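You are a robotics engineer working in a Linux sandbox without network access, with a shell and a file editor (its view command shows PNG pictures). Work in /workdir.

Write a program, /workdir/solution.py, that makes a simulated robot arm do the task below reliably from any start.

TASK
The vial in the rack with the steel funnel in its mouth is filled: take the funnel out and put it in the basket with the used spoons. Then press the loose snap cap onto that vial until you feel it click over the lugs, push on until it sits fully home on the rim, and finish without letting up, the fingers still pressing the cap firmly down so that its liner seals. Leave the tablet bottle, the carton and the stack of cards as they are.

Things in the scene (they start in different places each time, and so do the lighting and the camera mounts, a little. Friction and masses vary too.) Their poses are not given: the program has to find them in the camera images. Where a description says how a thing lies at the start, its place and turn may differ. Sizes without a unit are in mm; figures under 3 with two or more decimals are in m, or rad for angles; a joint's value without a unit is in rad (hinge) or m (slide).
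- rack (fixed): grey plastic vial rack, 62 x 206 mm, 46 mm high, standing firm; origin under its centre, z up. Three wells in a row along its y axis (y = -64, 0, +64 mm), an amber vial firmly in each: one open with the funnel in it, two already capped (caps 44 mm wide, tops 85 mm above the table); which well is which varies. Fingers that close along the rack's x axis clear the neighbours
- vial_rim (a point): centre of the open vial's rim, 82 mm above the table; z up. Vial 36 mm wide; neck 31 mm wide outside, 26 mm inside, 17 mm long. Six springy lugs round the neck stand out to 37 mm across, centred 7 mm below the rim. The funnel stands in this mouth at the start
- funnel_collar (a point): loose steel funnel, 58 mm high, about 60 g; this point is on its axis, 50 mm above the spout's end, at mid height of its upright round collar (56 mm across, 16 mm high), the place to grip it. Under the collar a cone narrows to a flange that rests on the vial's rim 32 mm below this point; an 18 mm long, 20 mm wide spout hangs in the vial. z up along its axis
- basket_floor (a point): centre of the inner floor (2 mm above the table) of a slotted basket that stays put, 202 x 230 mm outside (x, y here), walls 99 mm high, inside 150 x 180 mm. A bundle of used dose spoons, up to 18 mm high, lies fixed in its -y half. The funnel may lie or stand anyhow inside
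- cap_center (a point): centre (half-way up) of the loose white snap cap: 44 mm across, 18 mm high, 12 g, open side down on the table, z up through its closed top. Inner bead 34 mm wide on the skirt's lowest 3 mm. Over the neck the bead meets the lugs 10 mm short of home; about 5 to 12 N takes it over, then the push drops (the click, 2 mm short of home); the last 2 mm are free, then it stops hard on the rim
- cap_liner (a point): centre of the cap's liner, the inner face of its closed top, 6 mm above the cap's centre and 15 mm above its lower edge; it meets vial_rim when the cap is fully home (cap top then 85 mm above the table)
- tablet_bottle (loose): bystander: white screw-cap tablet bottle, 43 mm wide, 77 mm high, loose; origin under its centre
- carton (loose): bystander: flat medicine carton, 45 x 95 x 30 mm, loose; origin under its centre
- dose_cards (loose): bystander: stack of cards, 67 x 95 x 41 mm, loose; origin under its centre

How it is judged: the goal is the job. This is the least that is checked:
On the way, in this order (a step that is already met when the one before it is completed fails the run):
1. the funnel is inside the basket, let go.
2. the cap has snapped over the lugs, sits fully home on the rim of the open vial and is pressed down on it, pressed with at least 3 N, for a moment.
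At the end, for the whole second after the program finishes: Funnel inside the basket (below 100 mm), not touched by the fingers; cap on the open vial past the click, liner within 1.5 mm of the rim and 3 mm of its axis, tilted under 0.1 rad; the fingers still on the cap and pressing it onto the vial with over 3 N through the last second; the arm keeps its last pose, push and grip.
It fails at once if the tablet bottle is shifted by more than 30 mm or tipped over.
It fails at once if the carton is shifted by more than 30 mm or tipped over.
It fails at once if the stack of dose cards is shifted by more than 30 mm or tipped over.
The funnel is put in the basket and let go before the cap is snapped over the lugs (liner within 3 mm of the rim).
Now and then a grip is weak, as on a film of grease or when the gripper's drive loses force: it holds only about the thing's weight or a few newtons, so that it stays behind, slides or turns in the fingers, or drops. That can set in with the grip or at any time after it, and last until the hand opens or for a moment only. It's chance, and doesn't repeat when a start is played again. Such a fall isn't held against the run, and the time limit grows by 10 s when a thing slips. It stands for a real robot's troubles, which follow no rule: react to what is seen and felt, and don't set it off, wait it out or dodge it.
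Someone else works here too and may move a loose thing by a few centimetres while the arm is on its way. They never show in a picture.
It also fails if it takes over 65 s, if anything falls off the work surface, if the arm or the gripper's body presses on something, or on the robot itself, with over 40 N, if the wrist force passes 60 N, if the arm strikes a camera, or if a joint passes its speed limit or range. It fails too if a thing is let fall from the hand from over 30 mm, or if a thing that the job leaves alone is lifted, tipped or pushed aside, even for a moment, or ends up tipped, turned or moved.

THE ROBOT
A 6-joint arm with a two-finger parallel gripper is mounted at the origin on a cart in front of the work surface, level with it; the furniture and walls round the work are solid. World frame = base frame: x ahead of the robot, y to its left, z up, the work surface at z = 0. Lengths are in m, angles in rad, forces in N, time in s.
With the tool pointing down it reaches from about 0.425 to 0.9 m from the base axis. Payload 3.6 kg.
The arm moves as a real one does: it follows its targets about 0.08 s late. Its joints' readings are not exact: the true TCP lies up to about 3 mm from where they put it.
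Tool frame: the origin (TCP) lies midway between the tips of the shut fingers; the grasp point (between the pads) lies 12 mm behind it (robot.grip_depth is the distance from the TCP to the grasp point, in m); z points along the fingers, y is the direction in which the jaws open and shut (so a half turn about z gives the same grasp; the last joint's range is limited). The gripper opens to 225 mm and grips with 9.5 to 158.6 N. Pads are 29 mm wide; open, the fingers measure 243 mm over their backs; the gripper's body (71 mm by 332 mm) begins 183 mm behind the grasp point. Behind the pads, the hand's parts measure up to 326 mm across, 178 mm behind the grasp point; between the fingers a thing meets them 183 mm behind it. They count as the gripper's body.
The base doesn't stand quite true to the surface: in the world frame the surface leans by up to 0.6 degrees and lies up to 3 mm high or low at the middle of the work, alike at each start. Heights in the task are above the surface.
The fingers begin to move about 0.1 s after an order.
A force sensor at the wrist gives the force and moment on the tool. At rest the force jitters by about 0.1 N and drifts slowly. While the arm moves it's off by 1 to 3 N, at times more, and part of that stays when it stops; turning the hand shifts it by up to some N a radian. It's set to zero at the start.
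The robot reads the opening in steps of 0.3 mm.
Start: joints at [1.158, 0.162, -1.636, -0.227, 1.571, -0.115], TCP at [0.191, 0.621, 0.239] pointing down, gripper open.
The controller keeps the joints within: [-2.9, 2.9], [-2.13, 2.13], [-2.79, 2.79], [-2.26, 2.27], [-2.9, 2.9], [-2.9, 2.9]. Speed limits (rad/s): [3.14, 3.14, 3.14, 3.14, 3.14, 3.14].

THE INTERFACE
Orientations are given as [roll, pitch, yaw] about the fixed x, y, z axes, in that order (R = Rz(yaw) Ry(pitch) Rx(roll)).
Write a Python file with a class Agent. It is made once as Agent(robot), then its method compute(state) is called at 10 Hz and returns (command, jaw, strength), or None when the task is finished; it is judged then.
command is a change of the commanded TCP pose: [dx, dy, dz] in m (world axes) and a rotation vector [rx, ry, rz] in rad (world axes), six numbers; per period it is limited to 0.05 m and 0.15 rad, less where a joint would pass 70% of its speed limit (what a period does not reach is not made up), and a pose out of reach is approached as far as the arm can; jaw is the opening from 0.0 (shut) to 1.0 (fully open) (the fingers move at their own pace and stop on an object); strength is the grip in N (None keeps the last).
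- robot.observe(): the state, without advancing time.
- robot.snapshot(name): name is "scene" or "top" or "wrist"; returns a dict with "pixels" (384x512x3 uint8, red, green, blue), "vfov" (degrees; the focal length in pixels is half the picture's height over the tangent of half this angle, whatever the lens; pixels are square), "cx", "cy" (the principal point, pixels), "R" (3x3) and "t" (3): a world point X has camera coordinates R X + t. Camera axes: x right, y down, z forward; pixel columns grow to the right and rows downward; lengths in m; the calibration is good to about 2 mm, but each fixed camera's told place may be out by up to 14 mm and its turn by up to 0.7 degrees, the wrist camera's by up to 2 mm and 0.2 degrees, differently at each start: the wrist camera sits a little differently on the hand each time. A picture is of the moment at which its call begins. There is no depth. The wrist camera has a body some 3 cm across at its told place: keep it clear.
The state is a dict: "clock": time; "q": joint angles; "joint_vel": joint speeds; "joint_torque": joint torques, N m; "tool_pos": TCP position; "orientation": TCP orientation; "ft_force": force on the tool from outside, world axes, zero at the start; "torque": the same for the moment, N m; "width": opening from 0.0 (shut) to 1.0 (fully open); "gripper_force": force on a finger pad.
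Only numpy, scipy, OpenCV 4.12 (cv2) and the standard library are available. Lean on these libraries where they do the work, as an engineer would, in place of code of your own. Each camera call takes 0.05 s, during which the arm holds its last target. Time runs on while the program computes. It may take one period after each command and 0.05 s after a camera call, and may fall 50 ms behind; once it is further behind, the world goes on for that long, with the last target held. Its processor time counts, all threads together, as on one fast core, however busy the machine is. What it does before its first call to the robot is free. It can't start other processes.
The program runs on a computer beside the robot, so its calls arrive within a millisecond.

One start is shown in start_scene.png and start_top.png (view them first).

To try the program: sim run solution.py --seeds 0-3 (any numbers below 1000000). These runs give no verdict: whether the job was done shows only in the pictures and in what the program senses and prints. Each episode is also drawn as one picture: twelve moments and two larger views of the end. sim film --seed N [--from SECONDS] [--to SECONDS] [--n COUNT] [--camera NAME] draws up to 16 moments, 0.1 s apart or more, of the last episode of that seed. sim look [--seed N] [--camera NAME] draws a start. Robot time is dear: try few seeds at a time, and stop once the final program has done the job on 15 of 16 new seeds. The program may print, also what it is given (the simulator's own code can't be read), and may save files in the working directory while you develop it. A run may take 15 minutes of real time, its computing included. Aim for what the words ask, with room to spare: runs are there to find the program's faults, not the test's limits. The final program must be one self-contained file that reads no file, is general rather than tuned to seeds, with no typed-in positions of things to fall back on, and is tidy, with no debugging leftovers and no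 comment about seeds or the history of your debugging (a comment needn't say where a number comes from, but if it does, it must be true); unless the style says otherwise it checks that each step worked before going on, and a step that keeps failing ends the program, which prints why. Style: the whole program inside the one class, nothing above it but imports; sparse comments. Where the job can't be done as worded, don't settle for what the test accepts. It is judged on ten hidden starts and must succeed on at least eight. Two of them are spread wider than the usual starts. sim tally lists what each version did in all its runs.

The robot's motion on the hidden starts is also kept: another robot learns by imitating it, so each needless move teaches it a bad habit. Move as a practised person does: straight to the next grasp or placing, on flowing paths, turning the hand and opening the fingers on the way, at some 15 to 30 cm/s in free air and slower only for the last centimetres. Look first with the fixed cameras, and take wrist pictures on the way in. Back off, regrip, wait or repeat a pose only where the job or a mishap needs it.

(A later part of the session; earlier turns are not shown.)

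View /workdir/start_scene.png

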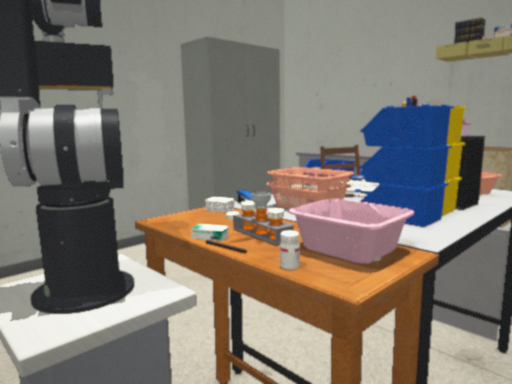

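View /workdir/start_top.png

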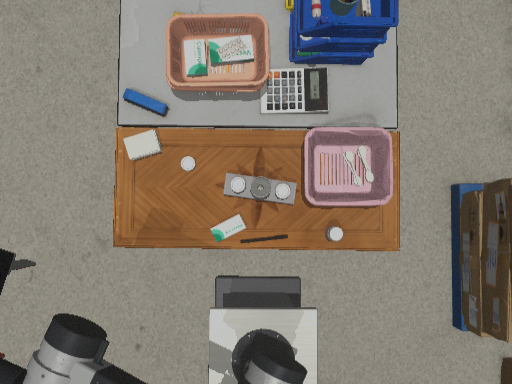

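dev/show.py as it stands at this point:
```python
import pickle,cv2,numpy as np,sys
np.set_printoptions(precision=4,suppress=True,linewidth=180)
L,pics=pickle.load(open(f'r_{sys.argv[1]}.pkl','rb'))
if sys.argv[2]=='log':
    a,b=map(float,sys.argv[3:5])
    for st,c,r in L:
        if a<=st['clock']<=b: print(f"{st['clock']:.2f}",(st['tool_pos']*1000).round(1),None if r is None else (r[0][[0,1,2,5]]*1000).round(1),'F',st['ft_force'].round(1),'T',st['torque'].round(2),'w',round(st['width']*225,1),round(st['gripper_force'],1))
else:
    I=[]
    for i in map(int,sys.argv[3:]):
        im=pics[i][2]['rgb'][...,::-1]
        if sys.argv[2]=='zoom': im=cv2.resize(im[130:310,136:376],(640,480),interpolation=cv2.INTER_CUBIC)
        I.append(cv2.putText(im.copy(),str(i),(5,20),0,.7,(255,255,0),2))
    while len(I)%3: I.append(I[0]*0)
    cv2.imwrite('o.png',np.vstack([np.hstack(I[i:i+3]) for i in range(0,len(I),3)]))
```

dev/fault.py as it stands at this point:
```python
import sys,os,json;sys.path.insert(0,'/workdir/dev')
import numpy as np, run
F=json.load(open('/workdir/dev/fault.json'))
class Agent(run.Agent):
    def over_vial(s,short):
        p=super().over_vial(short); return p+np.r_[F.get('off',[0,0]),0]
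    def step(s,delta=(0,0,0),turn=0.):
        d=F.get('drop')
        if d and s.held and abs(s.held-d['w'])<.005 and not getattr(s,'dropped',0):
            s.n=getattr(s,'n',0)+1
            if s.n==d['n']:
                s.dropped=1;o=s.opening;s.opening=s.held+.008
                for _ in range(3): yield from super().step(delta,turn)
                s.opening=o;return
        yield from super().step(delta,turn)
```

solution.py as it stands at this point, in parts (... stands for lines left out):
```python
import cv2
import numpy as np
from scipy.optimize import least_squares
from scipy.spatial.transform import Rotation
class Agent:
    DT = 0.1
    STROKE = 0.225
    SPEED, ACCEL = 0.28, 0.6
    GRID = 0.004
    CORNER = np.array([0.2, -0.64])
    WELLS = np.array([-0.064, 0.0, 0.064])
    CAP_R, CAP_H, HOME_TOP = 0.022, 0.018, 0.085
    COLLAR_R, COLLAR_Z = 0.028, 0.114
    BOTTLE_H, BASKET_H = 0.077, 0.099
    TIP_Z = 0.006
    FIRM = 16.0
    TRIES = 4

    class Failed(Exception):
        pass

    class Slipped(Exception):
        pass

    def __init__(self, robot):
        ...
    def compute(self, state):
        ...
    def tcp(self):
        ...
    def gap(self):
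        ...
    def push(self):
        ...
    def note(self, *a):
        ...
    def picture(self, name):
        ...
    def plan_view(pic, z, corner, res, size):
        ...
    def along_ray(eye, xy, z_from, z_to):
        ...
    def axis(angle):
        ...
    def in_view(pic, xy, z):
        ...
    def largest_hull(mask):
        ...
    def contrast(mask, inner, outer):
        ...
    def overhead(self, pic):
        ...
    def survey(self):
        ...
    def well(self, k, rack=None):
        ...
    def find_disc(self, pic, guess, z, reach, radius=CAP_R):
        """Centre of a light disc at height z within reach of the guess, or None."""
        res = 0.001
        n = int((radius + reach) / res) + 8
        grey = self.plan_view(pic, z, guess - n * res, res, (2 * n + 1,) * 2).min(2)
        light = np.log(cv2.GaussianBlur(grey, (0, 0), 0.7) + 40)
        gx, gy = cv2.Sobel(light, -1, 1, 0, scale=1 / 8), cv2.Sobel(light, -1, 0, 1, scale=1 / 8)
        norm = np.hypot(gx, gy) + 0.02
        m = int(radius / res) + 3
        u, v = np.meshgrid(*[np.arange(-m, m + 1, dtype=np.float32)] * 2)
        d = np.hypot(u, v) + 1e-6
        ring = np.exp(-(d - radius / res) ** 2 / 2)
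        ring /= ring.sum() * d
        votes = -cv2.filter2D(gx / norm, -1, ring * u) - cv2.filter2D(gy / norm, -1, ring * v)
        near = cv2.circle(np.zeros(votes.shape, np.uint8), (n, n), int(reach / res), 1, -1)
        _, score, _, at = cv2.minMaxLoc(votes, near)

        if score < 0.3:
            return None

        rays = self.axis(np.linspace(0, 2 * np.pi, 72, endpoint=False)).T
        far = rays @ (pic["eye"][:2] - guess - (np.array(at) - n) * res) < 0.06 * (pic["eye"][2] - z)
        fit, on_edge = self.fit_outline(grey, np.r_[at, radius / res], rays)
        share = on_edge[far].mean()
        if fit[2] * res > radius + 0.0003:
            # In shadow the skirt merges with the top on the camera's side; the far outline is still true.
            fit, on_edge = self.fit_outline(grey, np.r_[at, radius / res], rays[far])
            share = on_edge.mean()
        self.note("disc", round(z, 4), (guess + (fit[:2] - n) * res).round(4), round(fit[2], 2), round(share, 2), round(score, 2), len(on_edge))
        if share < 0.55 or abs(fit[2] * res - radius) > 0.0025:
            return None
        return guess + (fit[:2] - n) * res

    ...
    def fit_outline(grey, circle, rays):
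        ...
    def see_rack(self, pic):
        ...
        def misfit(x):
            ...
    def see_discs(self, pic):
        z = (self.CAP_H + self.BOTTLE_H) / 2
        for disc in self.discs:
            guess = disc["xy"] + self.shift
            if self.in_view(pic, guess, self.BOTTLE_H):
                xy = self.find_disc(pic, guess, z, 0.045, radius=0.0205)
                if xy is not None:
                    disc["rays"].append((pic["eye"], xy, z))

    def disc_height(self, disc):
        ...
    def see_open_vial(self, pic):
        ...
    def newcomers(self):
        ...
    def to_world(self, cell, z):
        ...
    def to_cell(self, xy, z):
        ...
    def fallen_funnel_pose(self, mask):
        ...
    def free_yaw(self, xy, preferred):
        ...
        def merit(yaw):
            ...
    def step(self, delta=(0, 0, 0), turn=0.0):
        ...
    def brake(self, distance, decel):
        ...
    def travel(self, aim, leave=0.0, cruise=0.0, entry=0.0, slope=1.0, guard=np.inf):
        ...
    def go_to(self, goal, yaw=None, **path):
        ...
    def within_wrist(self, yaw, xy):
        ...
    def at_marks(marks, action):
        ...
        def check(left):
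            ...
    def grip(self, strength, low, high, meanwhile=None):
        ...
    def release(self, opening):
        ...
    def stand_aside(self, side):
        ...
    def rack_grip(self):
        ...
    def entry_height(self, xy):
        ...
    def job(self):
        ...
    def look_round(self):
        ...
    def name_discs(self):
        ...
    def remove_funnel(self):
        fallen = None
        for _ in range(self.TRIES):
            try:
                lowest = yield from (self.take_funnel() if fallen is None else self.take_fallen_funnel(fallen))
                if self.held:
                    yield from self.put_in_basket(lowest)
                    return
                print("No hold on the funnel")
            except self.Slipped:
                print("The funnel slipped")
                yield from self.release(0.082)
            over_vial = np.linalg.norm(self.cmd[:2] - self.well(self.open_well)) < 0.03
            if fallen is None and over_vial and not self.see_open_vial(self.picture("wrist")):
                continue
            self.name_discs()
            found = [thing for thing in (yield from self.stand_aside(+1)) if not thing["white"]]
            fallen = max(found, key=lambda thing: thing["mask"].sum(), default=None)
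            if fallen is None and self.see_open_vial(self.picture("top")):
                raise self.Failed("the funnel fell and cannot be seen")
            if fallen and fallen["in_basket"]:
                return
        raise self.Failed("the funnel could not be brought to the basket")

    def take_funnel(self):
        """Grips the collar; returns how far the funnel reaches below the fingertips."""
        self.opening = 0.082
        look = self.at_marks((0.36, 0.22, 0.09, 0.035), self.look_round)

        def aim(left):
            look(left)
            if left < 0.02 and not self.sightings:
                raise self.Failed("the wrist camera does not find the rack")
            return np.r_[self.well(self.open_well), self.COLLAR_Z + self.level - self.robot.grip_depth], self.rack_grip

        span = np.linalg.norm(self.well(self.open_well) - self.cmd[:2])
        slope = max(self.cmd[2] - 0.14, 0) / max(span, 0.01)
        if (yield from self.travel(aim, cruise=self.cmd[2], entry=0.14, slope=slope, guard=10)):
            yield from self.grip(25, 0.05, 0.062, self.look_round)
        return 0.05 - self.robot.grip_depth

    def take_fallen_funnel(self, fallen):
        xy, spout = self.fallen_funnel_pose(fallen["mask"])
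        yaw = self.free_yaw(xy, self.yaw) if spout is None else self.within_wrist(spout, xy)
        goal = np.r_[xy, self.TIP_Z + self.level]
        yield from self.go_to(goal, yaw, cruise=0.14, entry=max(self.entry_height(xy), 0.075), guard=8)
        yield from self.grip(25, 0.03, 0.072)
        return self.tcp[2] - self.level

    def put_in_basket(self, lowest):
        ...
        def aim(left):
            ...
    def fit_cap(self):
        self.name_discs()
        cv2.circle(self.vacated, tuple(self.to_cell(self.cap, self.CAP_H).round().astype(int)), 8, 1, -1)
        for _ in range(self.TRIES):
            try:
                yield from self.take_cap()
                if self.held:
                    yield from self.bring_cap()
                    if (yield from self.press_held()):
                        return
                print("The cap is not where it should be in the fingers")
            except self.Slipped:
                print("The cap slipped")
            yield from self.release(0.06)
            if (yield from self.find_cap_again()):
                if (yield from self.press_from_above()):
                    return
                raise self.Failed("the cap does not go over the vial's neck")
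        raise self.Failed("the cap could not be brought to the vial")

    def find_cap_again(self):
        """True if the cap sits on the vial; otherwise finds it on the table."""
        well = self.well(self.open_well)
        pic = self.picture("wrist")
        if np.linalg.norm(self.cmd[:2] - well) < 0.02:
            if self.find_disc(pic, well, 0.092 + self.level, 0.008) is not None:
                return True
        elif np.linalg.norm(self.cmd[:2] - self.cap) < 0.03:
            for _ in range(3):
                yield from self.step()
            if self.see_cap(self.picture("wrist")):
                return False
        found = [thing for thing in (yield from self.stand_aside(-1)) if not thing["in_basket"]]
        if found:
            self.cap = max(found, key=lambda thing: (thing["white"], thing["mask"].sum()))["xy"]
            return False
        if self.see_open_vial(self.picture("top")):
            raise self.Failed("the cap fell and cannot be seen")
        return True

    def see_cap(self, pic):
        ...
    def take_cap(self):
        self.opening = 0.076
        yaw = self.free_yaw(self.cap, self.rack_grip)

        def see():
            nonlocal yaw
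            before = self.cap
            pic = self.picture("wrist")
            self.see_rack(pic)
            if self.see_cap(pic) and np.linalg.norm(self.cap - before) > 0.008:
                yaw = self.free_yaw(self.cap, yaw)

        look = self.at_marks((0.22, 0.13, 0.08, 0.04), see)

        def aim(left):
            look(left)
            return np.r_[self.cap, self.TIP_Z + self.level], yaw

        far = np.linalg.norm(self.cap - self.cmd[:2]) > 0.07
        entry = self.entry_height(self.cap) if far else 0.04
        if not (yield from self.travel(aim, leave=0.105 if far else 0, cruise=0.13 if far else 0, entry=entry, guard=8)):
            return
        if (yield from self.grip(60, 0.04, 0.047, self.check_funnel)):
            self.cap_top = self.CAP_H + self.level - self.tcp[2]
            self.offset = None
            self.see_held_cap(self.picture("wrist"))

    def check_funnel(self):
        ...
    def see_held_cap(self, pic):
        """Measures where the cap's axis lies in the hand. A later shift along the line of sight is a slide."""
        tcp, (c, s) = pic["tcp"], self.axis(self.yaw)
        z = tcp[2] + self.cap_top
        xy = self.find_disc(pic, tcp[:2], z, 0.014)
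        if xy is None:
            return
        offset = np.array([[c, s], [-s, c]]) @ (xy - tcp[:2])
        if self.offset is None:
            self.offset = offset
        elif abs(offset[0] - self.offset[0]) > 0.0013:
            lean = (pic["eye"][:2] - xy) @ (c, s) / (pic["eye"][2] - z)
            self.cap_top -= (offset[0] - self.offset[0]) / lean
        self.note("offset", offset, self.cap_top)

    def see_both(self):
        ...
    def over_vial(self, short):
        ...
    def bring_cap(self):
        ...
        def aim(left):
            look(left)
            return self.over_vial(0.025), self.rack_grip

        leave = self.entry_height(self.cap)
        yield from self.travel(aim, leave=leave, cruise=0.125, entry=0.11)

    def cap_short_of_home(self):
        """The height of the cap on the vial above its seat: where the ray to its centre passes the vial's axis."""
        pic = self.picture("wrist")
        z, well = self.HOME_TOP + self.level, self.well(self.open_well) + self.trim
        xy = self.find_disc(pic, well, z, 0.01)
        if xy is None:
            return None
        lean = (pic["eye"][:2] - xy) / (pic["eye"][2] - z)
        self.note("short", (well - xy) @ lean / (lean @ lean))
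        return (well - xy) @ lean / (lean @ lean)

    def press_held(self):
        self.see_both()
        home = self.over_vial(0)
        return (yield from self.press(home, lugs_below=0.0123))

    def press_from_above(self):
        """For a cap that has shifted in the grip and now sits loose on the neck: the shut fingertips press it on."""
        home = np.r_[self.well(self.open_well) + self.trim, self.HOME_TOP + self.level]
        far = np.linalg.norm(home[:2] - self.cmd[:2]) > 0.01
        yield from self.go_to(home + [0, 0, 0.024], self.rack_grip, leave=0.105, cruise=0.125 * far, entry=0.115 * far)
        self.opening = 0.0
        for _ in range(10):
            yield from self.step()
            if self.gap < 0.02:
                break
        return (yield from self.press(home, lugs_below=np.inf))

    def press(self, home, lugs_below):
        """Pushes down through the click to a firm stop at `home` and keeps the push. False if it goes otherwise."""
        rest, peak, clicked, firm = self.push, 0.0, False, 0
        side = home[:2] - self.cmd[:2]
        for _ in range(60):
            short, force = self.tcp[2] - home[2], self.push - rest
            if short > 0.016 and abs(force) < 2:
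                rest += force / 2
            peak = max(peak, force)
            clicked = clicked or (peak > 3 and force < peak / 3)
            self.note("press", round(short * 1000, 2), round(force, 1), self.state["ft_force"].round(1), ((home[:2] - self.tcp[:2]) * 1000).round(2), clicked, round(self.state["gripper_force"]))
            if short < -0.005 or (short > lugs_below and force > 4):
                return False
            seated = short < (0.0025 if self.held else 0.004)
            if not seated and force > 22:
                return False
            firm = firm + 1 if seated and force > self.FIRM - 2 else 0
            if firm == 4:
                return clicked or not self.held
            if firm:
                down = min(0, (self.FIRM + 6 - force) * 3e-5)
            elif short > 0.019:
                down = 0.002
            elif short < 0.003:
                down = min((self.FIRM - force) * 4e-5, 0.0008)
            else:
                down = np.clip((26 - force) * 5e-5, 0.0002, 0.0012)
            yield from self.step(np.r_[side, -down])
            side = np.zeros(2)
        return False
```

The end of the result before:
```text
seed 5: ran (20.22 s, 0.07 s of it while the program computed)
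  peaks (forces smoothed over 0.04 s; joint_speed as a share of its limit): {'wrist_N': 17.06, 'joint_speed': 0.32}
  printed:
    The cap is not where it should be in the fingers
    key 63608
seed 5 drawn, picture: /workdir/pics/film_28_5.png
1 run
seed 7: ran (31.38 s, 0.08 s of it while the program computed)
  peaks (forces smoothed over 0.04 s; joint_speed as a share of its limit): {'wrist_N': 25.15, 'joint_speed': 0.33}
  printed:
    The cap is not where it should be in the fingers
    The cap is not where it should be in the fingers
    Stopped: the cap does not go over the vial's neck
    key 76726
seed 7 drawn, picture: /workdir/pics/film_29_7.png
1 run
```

```bash
cd /workdir/dev; sed -n '/ offset/,$p' r_63608.txt | grep -v rack| cut -c1-130;echo; sed -n '/ offset/,$p' r_76726.txt | grep -v rack| cut -c1-130; python3 show.py 76726 zoom 15 16 19 20 21 22
```

View /workdir/pics/film_29_7.png

View /workdir/dev/o.png

```text
11.62 offset [-0.00073269 -0.00142761] 0.011265058936278804
14.07 PIC 14 wrist [ 0.5435 -0.0336  0.1132] 0.0
14.07 disc 0.0837 [0.5484 0.0261] 21.23 1.0 0.78 72
14.07 disc 0.0837 [0.5564 0.0894] 21.39 0.92 0.72 72
14.07 disc 0.1244 [ 0.5447 -0.0345] 21.79 0.9 0.86 72
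14.07 offset [-0.00079046 -0.00133843] 0.011265058936278804
14.32 PIC 15 wrist [ 0.5405 -0.0332  0.0999] 0.0
14.32 disc 0.0835 [0.5483 0.0262] 21.27 0.98 0.78 72
14.32 disc 0.0835 [0.5564 0.0892] 21.54 0.98 0.72 72
14.32 disc 0.1112 [ 0.5417 -0.0342] 21.76 0.85 0.84 72
14.32 offset [-0.00080049 -0.00132058] 0.011265058936278804
14.32 press 28.1 0.0 [ 0.3 -0.1 -0.5] [-1.57 -0.44] False 60
14.47 press 25.84 0.9 [ 0.2 -0.2  0.4] [-0.96 -0.57] False 60
14.57 press 23.74 0.3 [ 0.2 -0.2  0.2] [-0.65 -0.63] False 60
14.67 press 21.51 0.2 [ 0.  -0.1  0.2] [-0.39 -0.44] False 60
14.77 press 19.39 0.1 [-0.  -0.   0.2] [-0.23 -0.11] False 60
14.87 press 17.34 0.2 [ 0.  -0.3  0.4] [-0.17 -0.07] False 60
14.97 press 15.54 -0.2 [0.1 0.  0.1] [-0.09 -0.08] False 60
15.07 press 14.64 5.7 [-1.6  1.   6. ] [-0.44 -0.02] False 60
15.37 PIC 16 wrist [ 0.5391 -0.0336  0.0854] 0.0
15.37 disc 0.0901 [ 0.5414 -0.0343] 22.24 0.6 0.71 72
16.32 press 24.11 0.0 [ 0.1 -0.4 -0.2] [ 0.16 -0.29] False 0
16.42 press 24.17 0.3 [-0.1 -0.4  0.1] [ 0.12 -0.26] False 0
16.52 press 24.69 -0.4 [-0.4  0.  -0.4] [-0.69 -0.08] False 0
16.62 press 25.63 2.1 [ 0.9 -0.1  1.8] [-3.72  0.54] False 0
16.72 press 22.2 0.6 [0.1 0.1 0.3] [-2.86  0.38] False 0
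16.82 press 18.37 0.5 [-0.6 -0.2  0.6] [-1.64  0.11] False 0
16.92 press 15.45 0.6 [-0.4 -0.7  0.9] [-0.89 -0.04] False 1
17.02 press 14.55 13.3 [-2.7  0.9 13.6] [-1.52  0.09] False 6
17.12 press 14.12 10.6 [ 1.3  0.2 10.9] [-2.25  0.23] False 5
17.22 press 13.48 5.0 [ 1.  -2.9  5.3] [-2.32  0.32] False 2
17.32 press 11.41 2.8 [-0.3  0.1  3.1] [-0.95 -0.04] True 1
17.42 press 9.95 2.7 [-0.3 -0.8  3. ] [-0.67 -0.08] True 1
17.52 press 8.61 4.3 [-0.3 -1.9  4.6] [-0.55 -0.07] True 2
17.62 press 7.09 0.0 [-0.3  0.1  0.3] [-0.17 -0.2 ] True 0
17.72 press 5.53 -0.6 [ 0.1 -0.2 -0.3] [ 0.26 -0.29] True 0
17.82 press 4.42 -0.3 [-0.1 -0.1 -0. ] [ 0.13 -0.27] True 0
17.92 press 3.32 -0.3 [ 0.3 -0.5  0. ] [ 0.03 -0.24] True 0
18.02 press 2.17 0.3 [0.3 0.  0.6] [-0.02 -0.23] True 0
18.12 press 1.16 -0.2 [ 0.2 -0.2  0.1] [-0.01 -0.23] True 0
18.22 press 0.57 3.4 [-2.   0.   3.7] [-0.09 -0.22] True 2
18.32 press 0.56 7.5 [-2.   0.2  7.8] [-0.68 -0.08] True 4
18.42 press 0.54 10.9 [-2.4  0.3 11.2] [-1.12 -0.  ] True 5
18.52 press 0.53 12.4 [-2.9  0.2 12.7] [-1.41  0.06] True 6
18.62 press 0.52 14.5 [-4.   0.7 14.8] [-1.56  0.09] True 7
18.72 press 0.51 15.9 [-5.1  0.9 16.2] [-1.62  0.11] True 8
18.82 press 0.52 15.9 [-5.   1.  16.2] [-1.62  0.1 ] True 8
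18.92 press 0.5 16.0 [-4.9  0.8 16.3] [-1.61  0.1 ] True 8

11.13 offset [-0.00077176 -0.00041653] 0.010880834554647834
12.78 PIC 14 wrist [0.5355 0.1528 0.1158] 0.001
12.78 disc 0.0854 [0.5229 0.0848] 21.7 0.82 0.83 72
12.78 disc 0.1267 [0.5358 0.1514] 21.75 0.6 0.69 40
12.78 offset [-0.00130635 -0.00054565] 0.010880834554647834
13.03 PIC 15 wrist [0.5377 0.1512 0.1029] 0.0
13.03 disc 0.0853 [0.5229 0.0848] 21.64 0.77 0.83 72
13.03 disc 0.1138 [0.5379 0.1496] 21.74 0.55 0.69 40
13.03 offset [-0.00157172 -0.00047864] 0.010880834554647834
13.03 press 28.64 0.0 [-0.1  0.1 -0.6] [-0.34 -1.44] False 60
13.18 press 25.24 1.1 [-0.2  0.2  0.5] [-0.24 -0.81] False 60
13.28 press 23.29 0.3 [0.3 0.  0.2] [-0.29 -0.61] False 60
13.38 press 21.13 -0.2 [-0.3 -0.6 -0.1] [-0.19 -0.49] False 60
13.48 press 19.05 -0.1 [ 0.  -0.3 -0.1] [-0.15 -0.44] False 60
13.58 press 17.01 -0.1 [ 0.3 -0.2 -0.2] [-0.13 -0.42] False 60
13.68 press 15.22 1.8 [-0.8 -0.4  1.7] [-0.07 -0.41] False 60
13.78 press 15.13 14.7 [-2.8 -0.6 14.5] [-1.25 -0.59] False 60
14.08 PIC 16 wrist [0.538  0.1503 0.0878] 0.0
16.23 PIC 17 top [ 0.4791 -0.1781  0.1598] 0.014
16.23 new 101 [0.598 0.138] 183.0 175.0 False
16.58 PIC 18 top [ 0.4796 -0.1796  0.1602] 0.0
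16.58 new 101 [0.598 0.138] 183.0 175.0 False
17.63 PIC 19 wrist [ 0.5405 -0.0153  0.1293] 0.28
17.63 disc 0.0852 [0.512  0.0225] 21.64 0.98 0.84 72
17.63 disc 0.0852 [0.5223 0.0853] 21.62 0.88 0.79 72
17.63 disc 0.0184 [0.598  0.1386] 22.44 1.0 0.86 39
18.18 PIC 20 wrist [0.5884 0.1038 0.1313] 0.166
18.18 disc 0.0854 [0.5124 0.0226] 21.73 0.75 0.85 72
18.18 disc 0.0854 [0.5226 0.0857] 21.71 0.84 0.79 72
18.18 disc 0.0187 [0.5981 0.1383] 22.39 1.0 0.86 41
18.83 PIC 21 wrist [0.6024 0.1383 0.071 ] 0.0
18.83 disc 0.0857 [0.5121 0.0226] 21.56 1.0 0.84 72
18.83 disc 0.0857 [0.5224 0.0857] 21.54 1.0 0.82 72
18.83 disc 0.0192 [0.5979 0.1383] 22.16 0.98 0.86 41
19.08 PIC 22 wrist [0.602  0.1383 0.0386] 0.0
19.08 disc 0.0862 [0.512  0.0231] 21.5 0.95 0.84 72
19.08 disc 0.0862 [0.5223 0.0859] 21.41 1.0 0.82 72
19.08 disc 0.019 [0.5978 0.1384] 22.18 1.0 0.85 41
19.83 grip [-0.00028276 -0.00016511 -0.00054765] 0.04319087432180023 60.41748129973712
19.83 PIC 23 wrist [0.5981 0.1386 0.0078] 0.0
19.83 disc 0.019 [0.5979 0.1391] 22.04 1.0 0.84 40
19.83 offset [ 0.00025406 -0.00051815] 0.011224944014565651
21.28 PIC 24 wrist [0.537  0.1496 0.1161] 0.0
21.28 disc 0.086 [0.5126 0.0226] 21.82 1.0 0.85 72
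21.28 disc 0.086 [0.5233 0.0879] 23.52 0.62 0.55 39
21.28 disc 0.1274 [0.5368 0.1505] 22.03 0.88 0.8 41
21.28 offset [ 0.00068253 -0.00053207] 0.011224944014565651
22.63 PIC 25 wrist [0.5386 0.1509 0.1064] 0.0
22.63 disc 0.0868 [0.523  0.0856] 21.54 0.77 0.83 72
22.63 disc 0.1176 [0.5391 0.151 ] 22.03 0.6 0.71 40
22.63 offset [ 0.00018615 -0.00055946] 0.011224944014565651
22.63 press 30.69 0.0 [ 0.9 -0.2  0.3] [-1.27 -1.38] False 60
22.78 press 26.05 -0.2 [0.7 0.5 0. ] [-0.52 -1.27] False 60
22.88 press 23.63 0.0 [-0.4  0.6  0.2] [-0.06 -1.2 ] False 60
22.98 press 21.24 -0.2 [-0.4 -0.5 -0. ] [ 0.11 -1.18] False 60
23.08 press 19.04 -0.2 [-0.6  0.  -0.1] [ 0.15 -1.17] False 60
23.18 press 16.94 0.5 [-0.1  0.5  0.5] [ 0.17 -1.17] False 60
23.28 press 15.14 -0.7 [-0.3 -0.  -0.4] [ 0.23 -1.16] False 60
23.38 press 13.93 -0.3 [-0.4  1.  -0. ] [ 0.17 -1.13] False 60
23.48 press 13.6 13.4 [-3.9  0.2 13.6] [-0.8  -0.93] False 60
23.78 PIC 26 wrist [0.5378 0.15   0.0879] 0.0
23.78 disc 0.0939 [0.5389 0.1478] 22.52 0.28 0.53 40
25.93 PIC 27 top [ 0.4795 -0.1779  0.16  ] 0.014
26.28 PIC 28 top [ 0.48   -0.1793  0.1603] 0.0
26.28 PIC 29 top [ 0.48   -0.1793  0.1603] 0.0
28.88 press 24.58 0.0 [-0.1  0.4 -0. ] [-0.23 -0.58] False 0
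28.98 press 24.17 1.1 [-0.2 -0.5  1. ] [-0.36 -0.6 ] False 0
29.08 press 22.2 0.4 [0.1 0.3 0.9] [-0.28 -0.58] False 0
29.18 press 20.01 -0.4 [ 0.1 -0.1  0.3] [-0.16 -0.34] False 0
29.28 press 17.92 -0.2 [-0.1  0.2  0.3] [-0.13 -0.25] False 0
29.38 press 16.13 0.1 [ 0.2 -0.   0.5] [-0.07 -0.25] False 0
29.48 press 14.91 0.4 [0.2 0.3 0.8] [-0.11 -0.25] False 0
29.58 press 13.75 -0.1 [-0.2 -0.2  0.3] [-0.14 -0.27] False 0
29.68 press 12.55 -0.1 [-0.4  0.1  0.3] [-0.14 -0.26] False 0
29.78 press 12.05 11.2 [-3.2 -1.2 11.6] [-0.84 -0.34] False 6
29.88 press 11.85 17.2 [-4.9 -1.  17.6] [-1.65 -0.36] False 9
29.98 press 11.73 21.2 [-5.9 -1.1 21.6] [-2.16 -0.34] False 11
30.08 press 11.64 23.4 [-7.6 -1.4 23.8] [-2.43 -0.33] False 12
```

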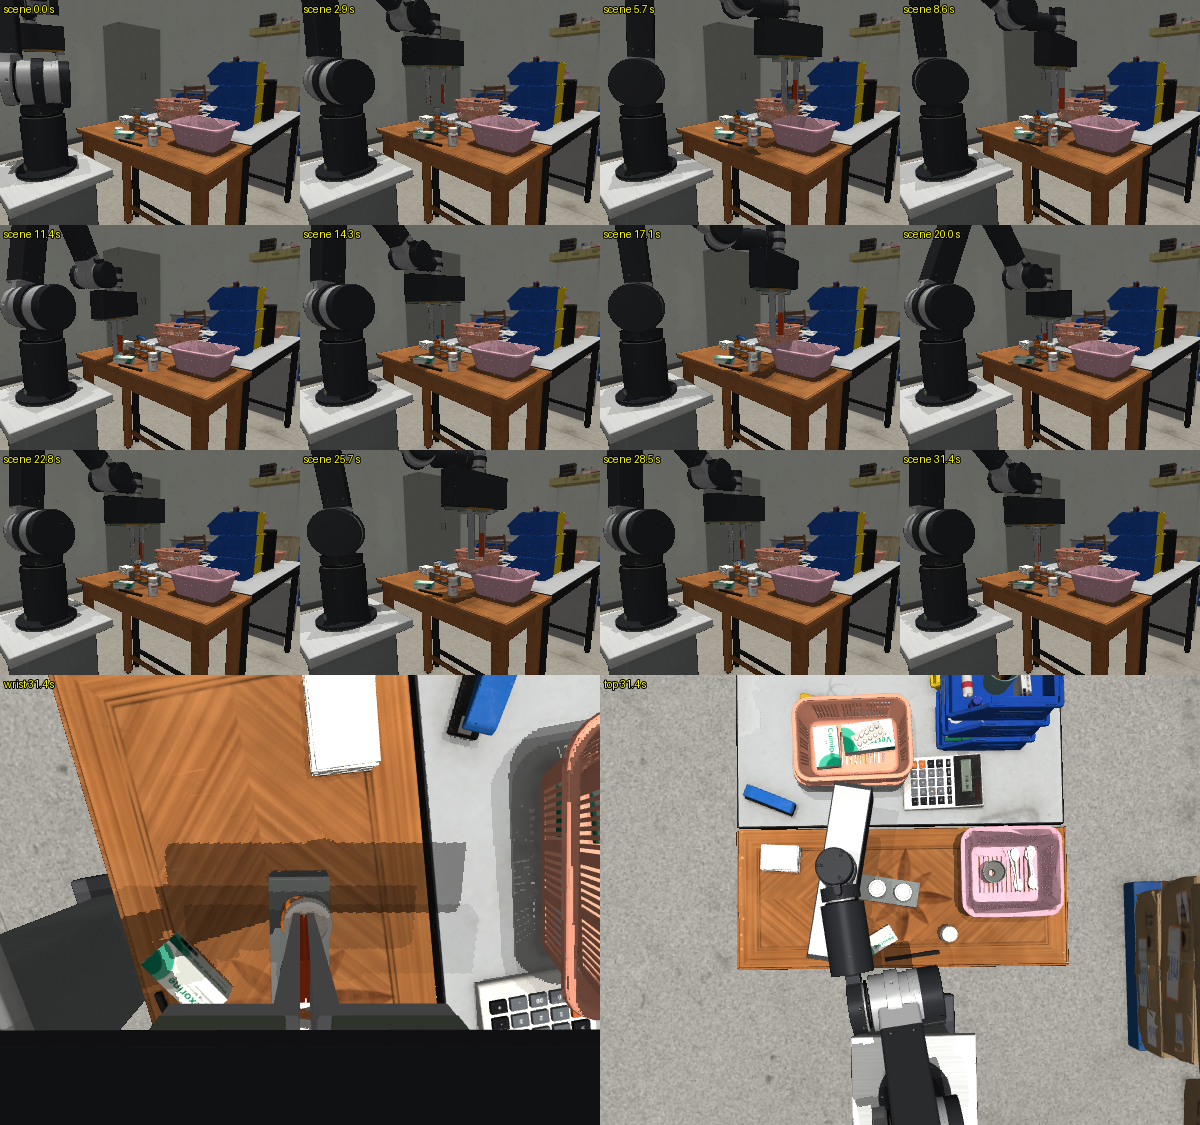

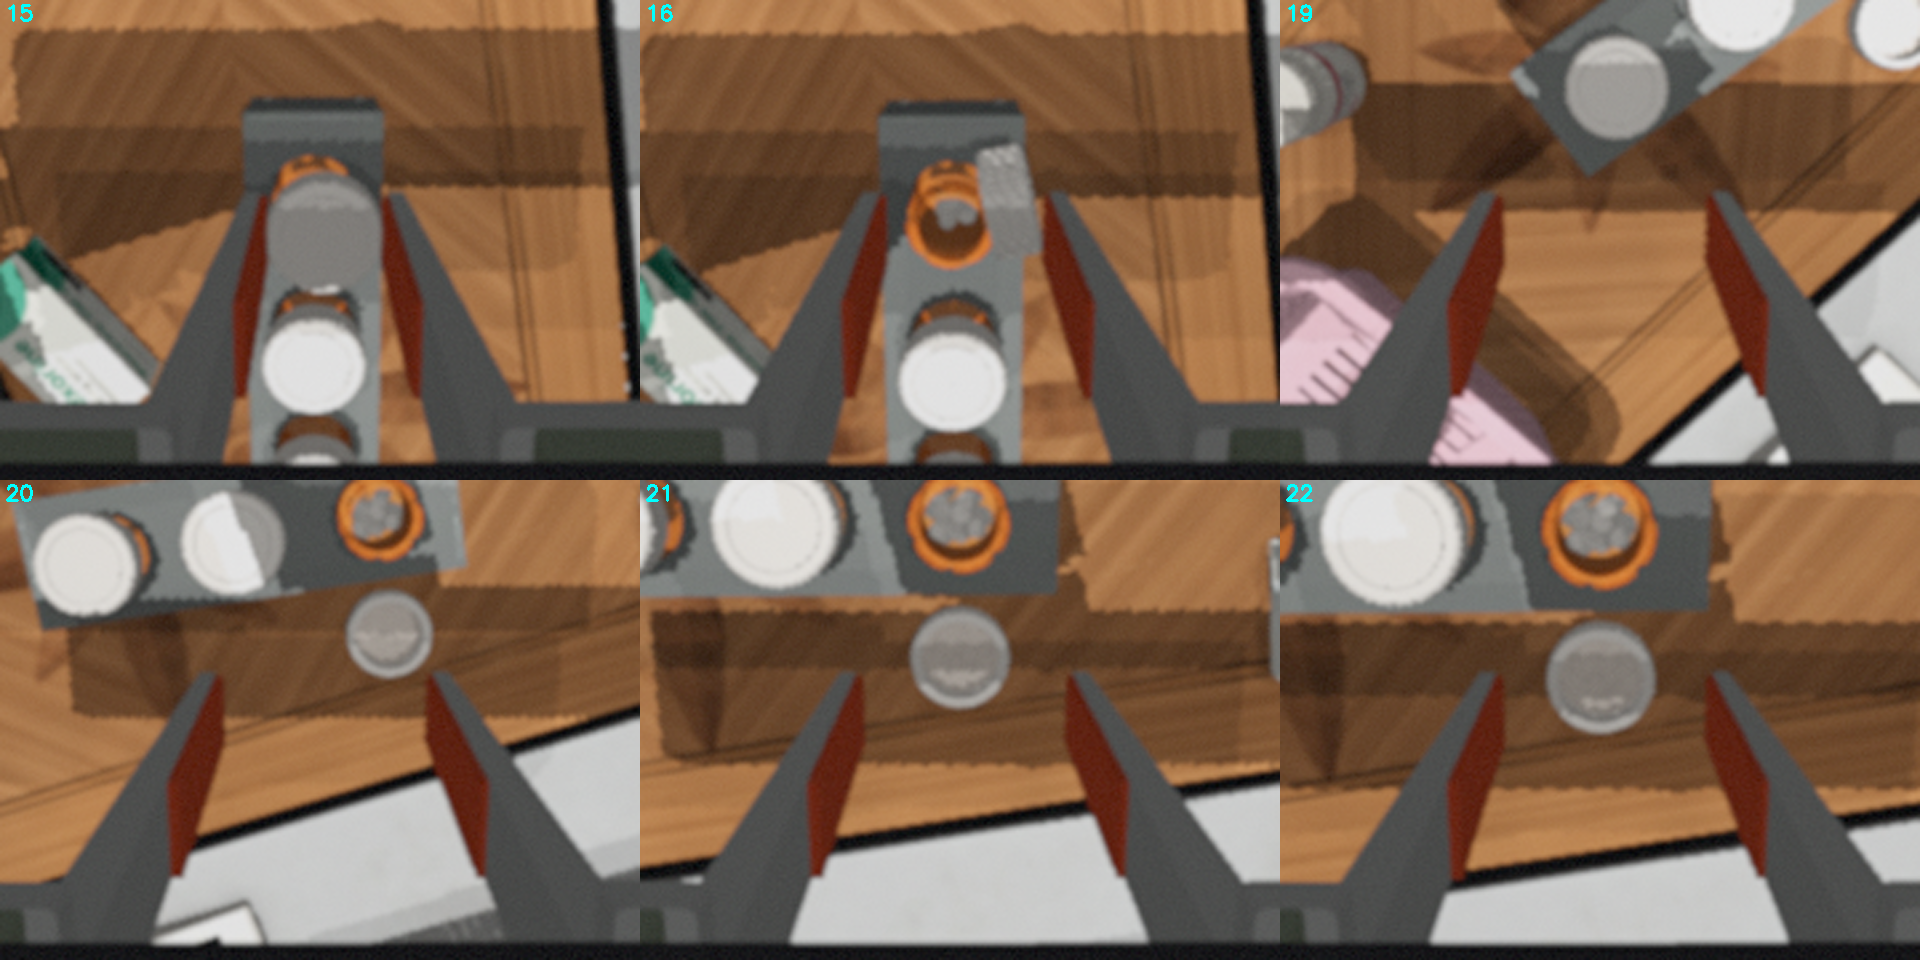

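```bash
cd /workdir; python3 - <<'E'
import pickle,glob,numpy as np
np.set_printoptions(precision=3,suppress=True)
for f in sorted(glob.glob('dev/r_*.pkl')):
    L,_=pickle.load(open(f,'rb'))
    F=np.array([l[0]['ft_force'] for l in L]);T=np.array([l[0]['torque'] for l in L])
    f0,t0=F[-4:].mean(0),T[-4:].mean(0)
    rows=[l.split() for l in open(f[:-3]+'txt') if ' press ' in l]
    s=np.array([[float(r[2]),float(r[3])] for r in rows])
    print(f,'arm',round(-t0[1]/f0[0],3),'lever',np.array([-(t0[1]+.378*f0[0]),t0[0]-.378*f0[1]])/f0[2],'contact',s[np.argmax(s[:,1]>3),0],'peak',s[s[:,0]>5,1].max(),'end',s[-1])
E
python3 - <<'E'
s=open('/workdir/solution.py').read()
a=s.index("    def cap_short_of_home")
s=s[:a]+'''    def press_held(self):
        """Presses the held cap on. Where it lands on the rim, it is lifted a little and moved towards the contact."""
        self.see_both()
        home = self.over_vial(0)
        for _ in range(4):
            outcome = yield from self.press(home)
            if outcome != "blocked":
                return outcome
            contact = yield from self.contact_point()
            self.note("contact", contact)
            yield from self.ease_off()
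            if np.linalg.norm(contact) < 0.008 or self.tcp[2] > home[2] + 0.028:
                break
            print("The cap landed on the rim")
            home[:2] += 0.0017 * contact / np.linalg.norm(contact)
        return "blocked"

    def load(self):
        return np.r_[self.state["ft_force"], self.state["torque"]]

    def contact_point(self):
        """Where, from the tool's axis, the push is borne."""
        loads = []
        for _ in range(4):
            yield from self.step()
            loads.append(self.load() - self.rest)
        fx, fy, fz, mx, my, _ = np.mean(loads, axis=0)
        return np.array([-my - self.SENSOR_ARM * fx, mx - self.SENSOR_ARM * fy]) / max(fz, 5.0)

    def ease_off(self):
        for rise in (0.001, 0.001, 0.001, 0.001, 0.001, 0):
            yield from self.step((0, 0, rise))

    def set_cap_down(self):
        """Back on the table the cap lies level again and can be gripped afresh."""
        goal = np.r_[self.cap, self.TIP_Z + self.level + 0.015]
        yield from self.go_to(goal, self.cap_yaw, leave=0.115, cruise=0.13, entry=self.entry_height(self.cap))
        yield from self.step()
        rest = self.push
        while self.cmd[2] > goal[2] - 0.015 and self.push - rest < 3:
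            yield from self.step((0, 0, -0.001))

    def press_from_above(self):
        """For a cap that has left the grip on the vial's neck: the shut fingertips press it home."""
        home = np.r_[self.well(self.open_well) + self.trim, self.HOME_TOP + self.level]
        far = np.linalg.norm(home[:2] - self.cmd[:2]) > 0.01
        yield from self.go_to(home + [0, 0, 0.026], self.rack_grip, leave=0.105, cruise=0.125 * far, entry=0.115 * far)
        self.opening = 0.0
        for _ in range(10):
            yield from self.step()
            if self.gap < 0.01:
                break
        return (yield from self.press(home))

    def press(self, home):
        """Pushes down through the click to a firm stop at `home` and keeps the push: "home".
        Otherwise "blocked" if the cap stops above the lugs, or "loose" if it is on the neck but shifts in the grip."""
        self.rest = self.load()
        peak, peak_at, clicked, firm = 0.0, 0.0, False, 0
        side = home[:2] - self.cmd[:2]
        for _ in range(70):
            short, force = self.tcp[2] - home[2], self.push - self.rest[2]
            if short > 0.016 and abs(force) < 2 and peak < 2.5:
                self.rest = (self.rest + self.load()) / 2
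            if force > peak and not clicked:
                peak, peak_at = force, short
            clicked = clicked or (peak > 2.5 and force < peak / 3 and short < peak_at - 0.003)
            self.note("press", round(short * 1000, 2), round(force, 1), self.state["ft_force"].round(1), ((home[:2] - self.tcp[:2]) * 1000).round(2), clicked, round(self.state["gripper_force"]))
            seated = short < (0.0025 if self.held else 0.004)
            if short < -0.005:
                return "loose"
            if not seated and force > 20:
                return "loose" if clicked and short < 0.011 else "blocked"
            firm = firm + 1 if seated and force > self.FIRM - 2 else 0
            if firm == 4:
                return "home" if clicked or not self.held else "loose"
            if firm:
                down = min(0, (self.FIRM + 6 - force) * 3e-5)
            elif short > 0.02 and force < 2:
                down = 0.0016
            elif seated:
                down = min((self.FIRM - force) * 4e-5, 0.0008)
            else:
                down = np.clip((22 - force) * 5.5e-5, 0.0002, 0.0012)
            yield from self.step(np.r_[side, -down])
            side = np.zeros(2)
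        return "loose"
'''
a=s.index("        for _ in range(self.TRIES):\n            try:\n                yield from self.take_cap"); b=s.index("    def find_cap_again")
s=s[:a]+'''        for _ in range(self.TRIES):
            try:
                yield from self.take_cap()
                if not self.held:
                    print("No hold on the cap")
                else:
                    yield from self.bring_cap()
                    outcome = yield from self.press_held()
                    if outcome == "home":
                        return
                    print("The cap has shifted in the fingers")
                    if outcome == "blocked":
                        yield from self.set_cap_down()
                    else:
                        yield from self.release(0.06)
                        break
            except self.Slipped:
                print("The cap slipped")
            yield from self.release(0.076)
            if (yield from self.find_cap_again()):
                break
        else:
            raise self.Failed("the cap could not be put on the vial")
        if (yield from self.press_from_above()) != "home":
            raise self.Failed("the cap does not go home on the vial")

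'''+s[b:]
s=s.replace('''        if np.linalg.norm(self.cmd[:2] - well) < 0.02:
            if self.find_disc(pic, well, 0.092 + self.level, 0.008) is not None:
                return True
        elif np.linalg.norm(self.cmd[:2] - self.cap) < 0.03:
            for _ in range(3):
                yield from self.step()
            if self.see_cap(self.picture("wrist")):
                return False
''','''        if np.linalg.norm(self.cmd[:2] - well) < 0.02:
            if self.find_disc(pic, well, 0.092 + self.level, 0.008) is not None:
                return True
        elif np.linalg.norm(self.cmd[:2] - self.cap) < 0.03 and self.see_cap(pic):
            return False
''').replace('''        well = self.well(self.open_well)
        pic = self.picture("wrist")
        if np.l''','''        well = self.well(self.open_well)
        yield from self.step()
        pic = self.picture("wrist")
        if np.l''')
s=s.replace('''            self.cap_top = self.CAP_H + self.level - self.tcp[2]
''','''            self.cap_top, self.cap_yaw = self.CAP_H + self.level - self.tcp[2], self.yaw
''')
s=s.replace('''        if self.offset is None:
            self.offset = offset
        elif abs(offset[0] - self.offset[0]) > 0.0013:''','''        if self.offset is None or offset[0] < self.offset[0] - 0.0013:
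            self.offset = offset
        elif offset[0] > self.offset[0] + 0.0013:''')
s=s.replace("abs(fit[2] * res - radius) > 0.0025","not -0.0025 < fit[2] * res - radius < 0.0012").replace("radius=0.0205","radius=0.021")
s=s.replace("self.grip(25,","self.grip(15,").replace("    FIRM = 16.0\n","    FIRM = 16.0\n    SENSOR_ARM = 0.378\n")
open('/workdir/solution.py','w').write(s)
E
echo '{"off":[0.004,0.001]}' > dev/fault.json; sim run dev/fault.py --seeds 7;echo '{"off":[-0.001,-0.003]}' > dev/fault.json; sim run dev/fault.py --seeds 5; grep -E "contact|press" dev/r_76726.txt | awk '$2=="contact"||$4>3'; grep -E "contact|press" dev/r_63608.txt| awk '$2=="contact"||$4>3'
```

```text
dev/r_03729.pkl arm 0.363 lever [ 0.006 -0.003] contact 9.59 peak 9.3 end [-0.14 15.3 ]
dev/r_10279.pkl arm 0.368 lever [ 0.004 -0.004] contact 9.13 peak 8.9 end [-0.93 18.7 ]
dev/r_18281.pkl arm 0.36 lever [ 0.008 -0.012] contact 10.29 peak 11.8 end [ 0.57 15.3 ]
dev/r_40113.pkl arm 0.366 lever [0.006 0.001] contact 8.52 peak 9.1 end [-1.13 19.6 ]
dev/r_46500.pkl arm 0.346 lever [ 0.016 -0.001] contact 9.42 peak 9.6 end [-0.18 17.4 ]
dev/r_48429.pkl arm 0.363 lever [ 0.007 -0.007] contact 10.35 peak 9.9 end [ 0.27 17.1 ]
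dev/r_63608.pkl arm 0.352 lever [0.008 0.007] contact 14.64 peak 13.3 end [ 0.5 16. ]
dev/r_72897.pkl arm 0.389 lever [-0.004  0.003] contact 9.83 peak 8.7 end [ 0.32 15.4 ]
dev/r_74063.pkl arm 0.385 lever [-0.003 -0.003] contact 9.12 peak 9.6 end [-0.84 17.3 ]
dev/r_76037.pkl arm 0.362 lever [0.008 0.007] contact 9.27 peak 8.8 end [-0.34 21.1 ]
dev/r_76726.pkl arm 0.376 lever [ 0.001 -0.01 ] contact 15.13 peak 23.4 end [11.64 23.4 ]
dev/r_89223.pkl arm 0.381 lever [-0.001  0.001] contact 9.91 peak 8.9 end [ 0.27 15.9 ]
seed 7: stopped at 28.56 s: the force at the wrist passed 60 N (28.56 s, 0.1 s of it while the program computed)
  peaks (forces smoothed over 0.04 s; joint_speed as a share of its limit): {'wrist_N': 60.09, 'joint_speed': 0.29}
  printed:
    The cap landed on the rim
    The cap has shifted in the fingers
    The cap landed on the rim
    The cap landed on the rim
seed 7 drawn, picture: /workdir/pics/film_30_7.png
1 run
seed 5: ran (18.73 s, 0.13 s of it while the program computed)
  peaks (forces smoothed over 0.04 s; joint_speed as a share of its limit): {'wrist_N': 23.25, 'joint_speed': 0.32}
  printed:
    key 63608
seed 5 drawn, picture: /workdir/pics/film_31_5.png
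1 run
13.78 press 15.13 14.7 [-2.8 -0.6 14.5] [-1.25 -0.59] False 60
23.48 press 13.6 13.4 [-3.9  0.2 13.6] [-0.8  -0.93] False 60
29.78 press 12.05 11.2 [-3.2 -1.2 11.6] [-0.84 -0.34] False 6
29.88 press 11.85 17.2 [-4.9 -1.  17.6] [-1.65 -0.36] False 9
29.98 press 11.73 21.2 [-5.9 -1.1 21.6] [-2.16 -0.34] False 11
30.08 press 11.64 23.4 [-7.6 -1.4 23.8] [-2.43 -0.33] False 12
15.33 press 14.2 6.6 [-1.5 -0.7  6.9] [-0.67 -0.09] False 60
15.43 press 13.64 11.3 [-3.3 -0.6 11.6] [-1.16  0.01] False 60
15.53 press 12.92 9.6 [-2.2  4.2 10. ] [-1.18 -0.09] False 60
15.83 press 9.79 4.7 [1.7 9.4 5. ] [-0.72 -0.77] False 60
15.93 press 9.09 10.3 [-1.9  8.5 10.7] [-0.99 -0.68] False 60
16.03 press 8.47 11.8 [-2.9  6.8 12.2] [-1.18 -0.6 ] False 60
16.13 press 7.75 7.7 [-0.4  8.6  8.1] [-1.1  -0.68] False 60
16.93 press 0.13 8.4 [-0.7  9.8  8.7] [-0.85 -1.19] True 60
17.03 press -0.03 13.9 [-3.4 12.9 14.3] [-1.12 -1.18] True 60
17.13 press -0.09 16.8 [-5.6 14.3 17.1] [-1.21 -1.19] True 60
17.23 press -0.09 16.9 [-5.4 14.5 17.3] [-1.23 -1.19] True 60
17.33 press -0.08 17.0 [-5.3 14.6 17.3] [-1.24 -1.18] True 60
17.43 press -0.1 16.9 [-5.4 14.6 17.3] [-1.23 -1.17] True 60
```

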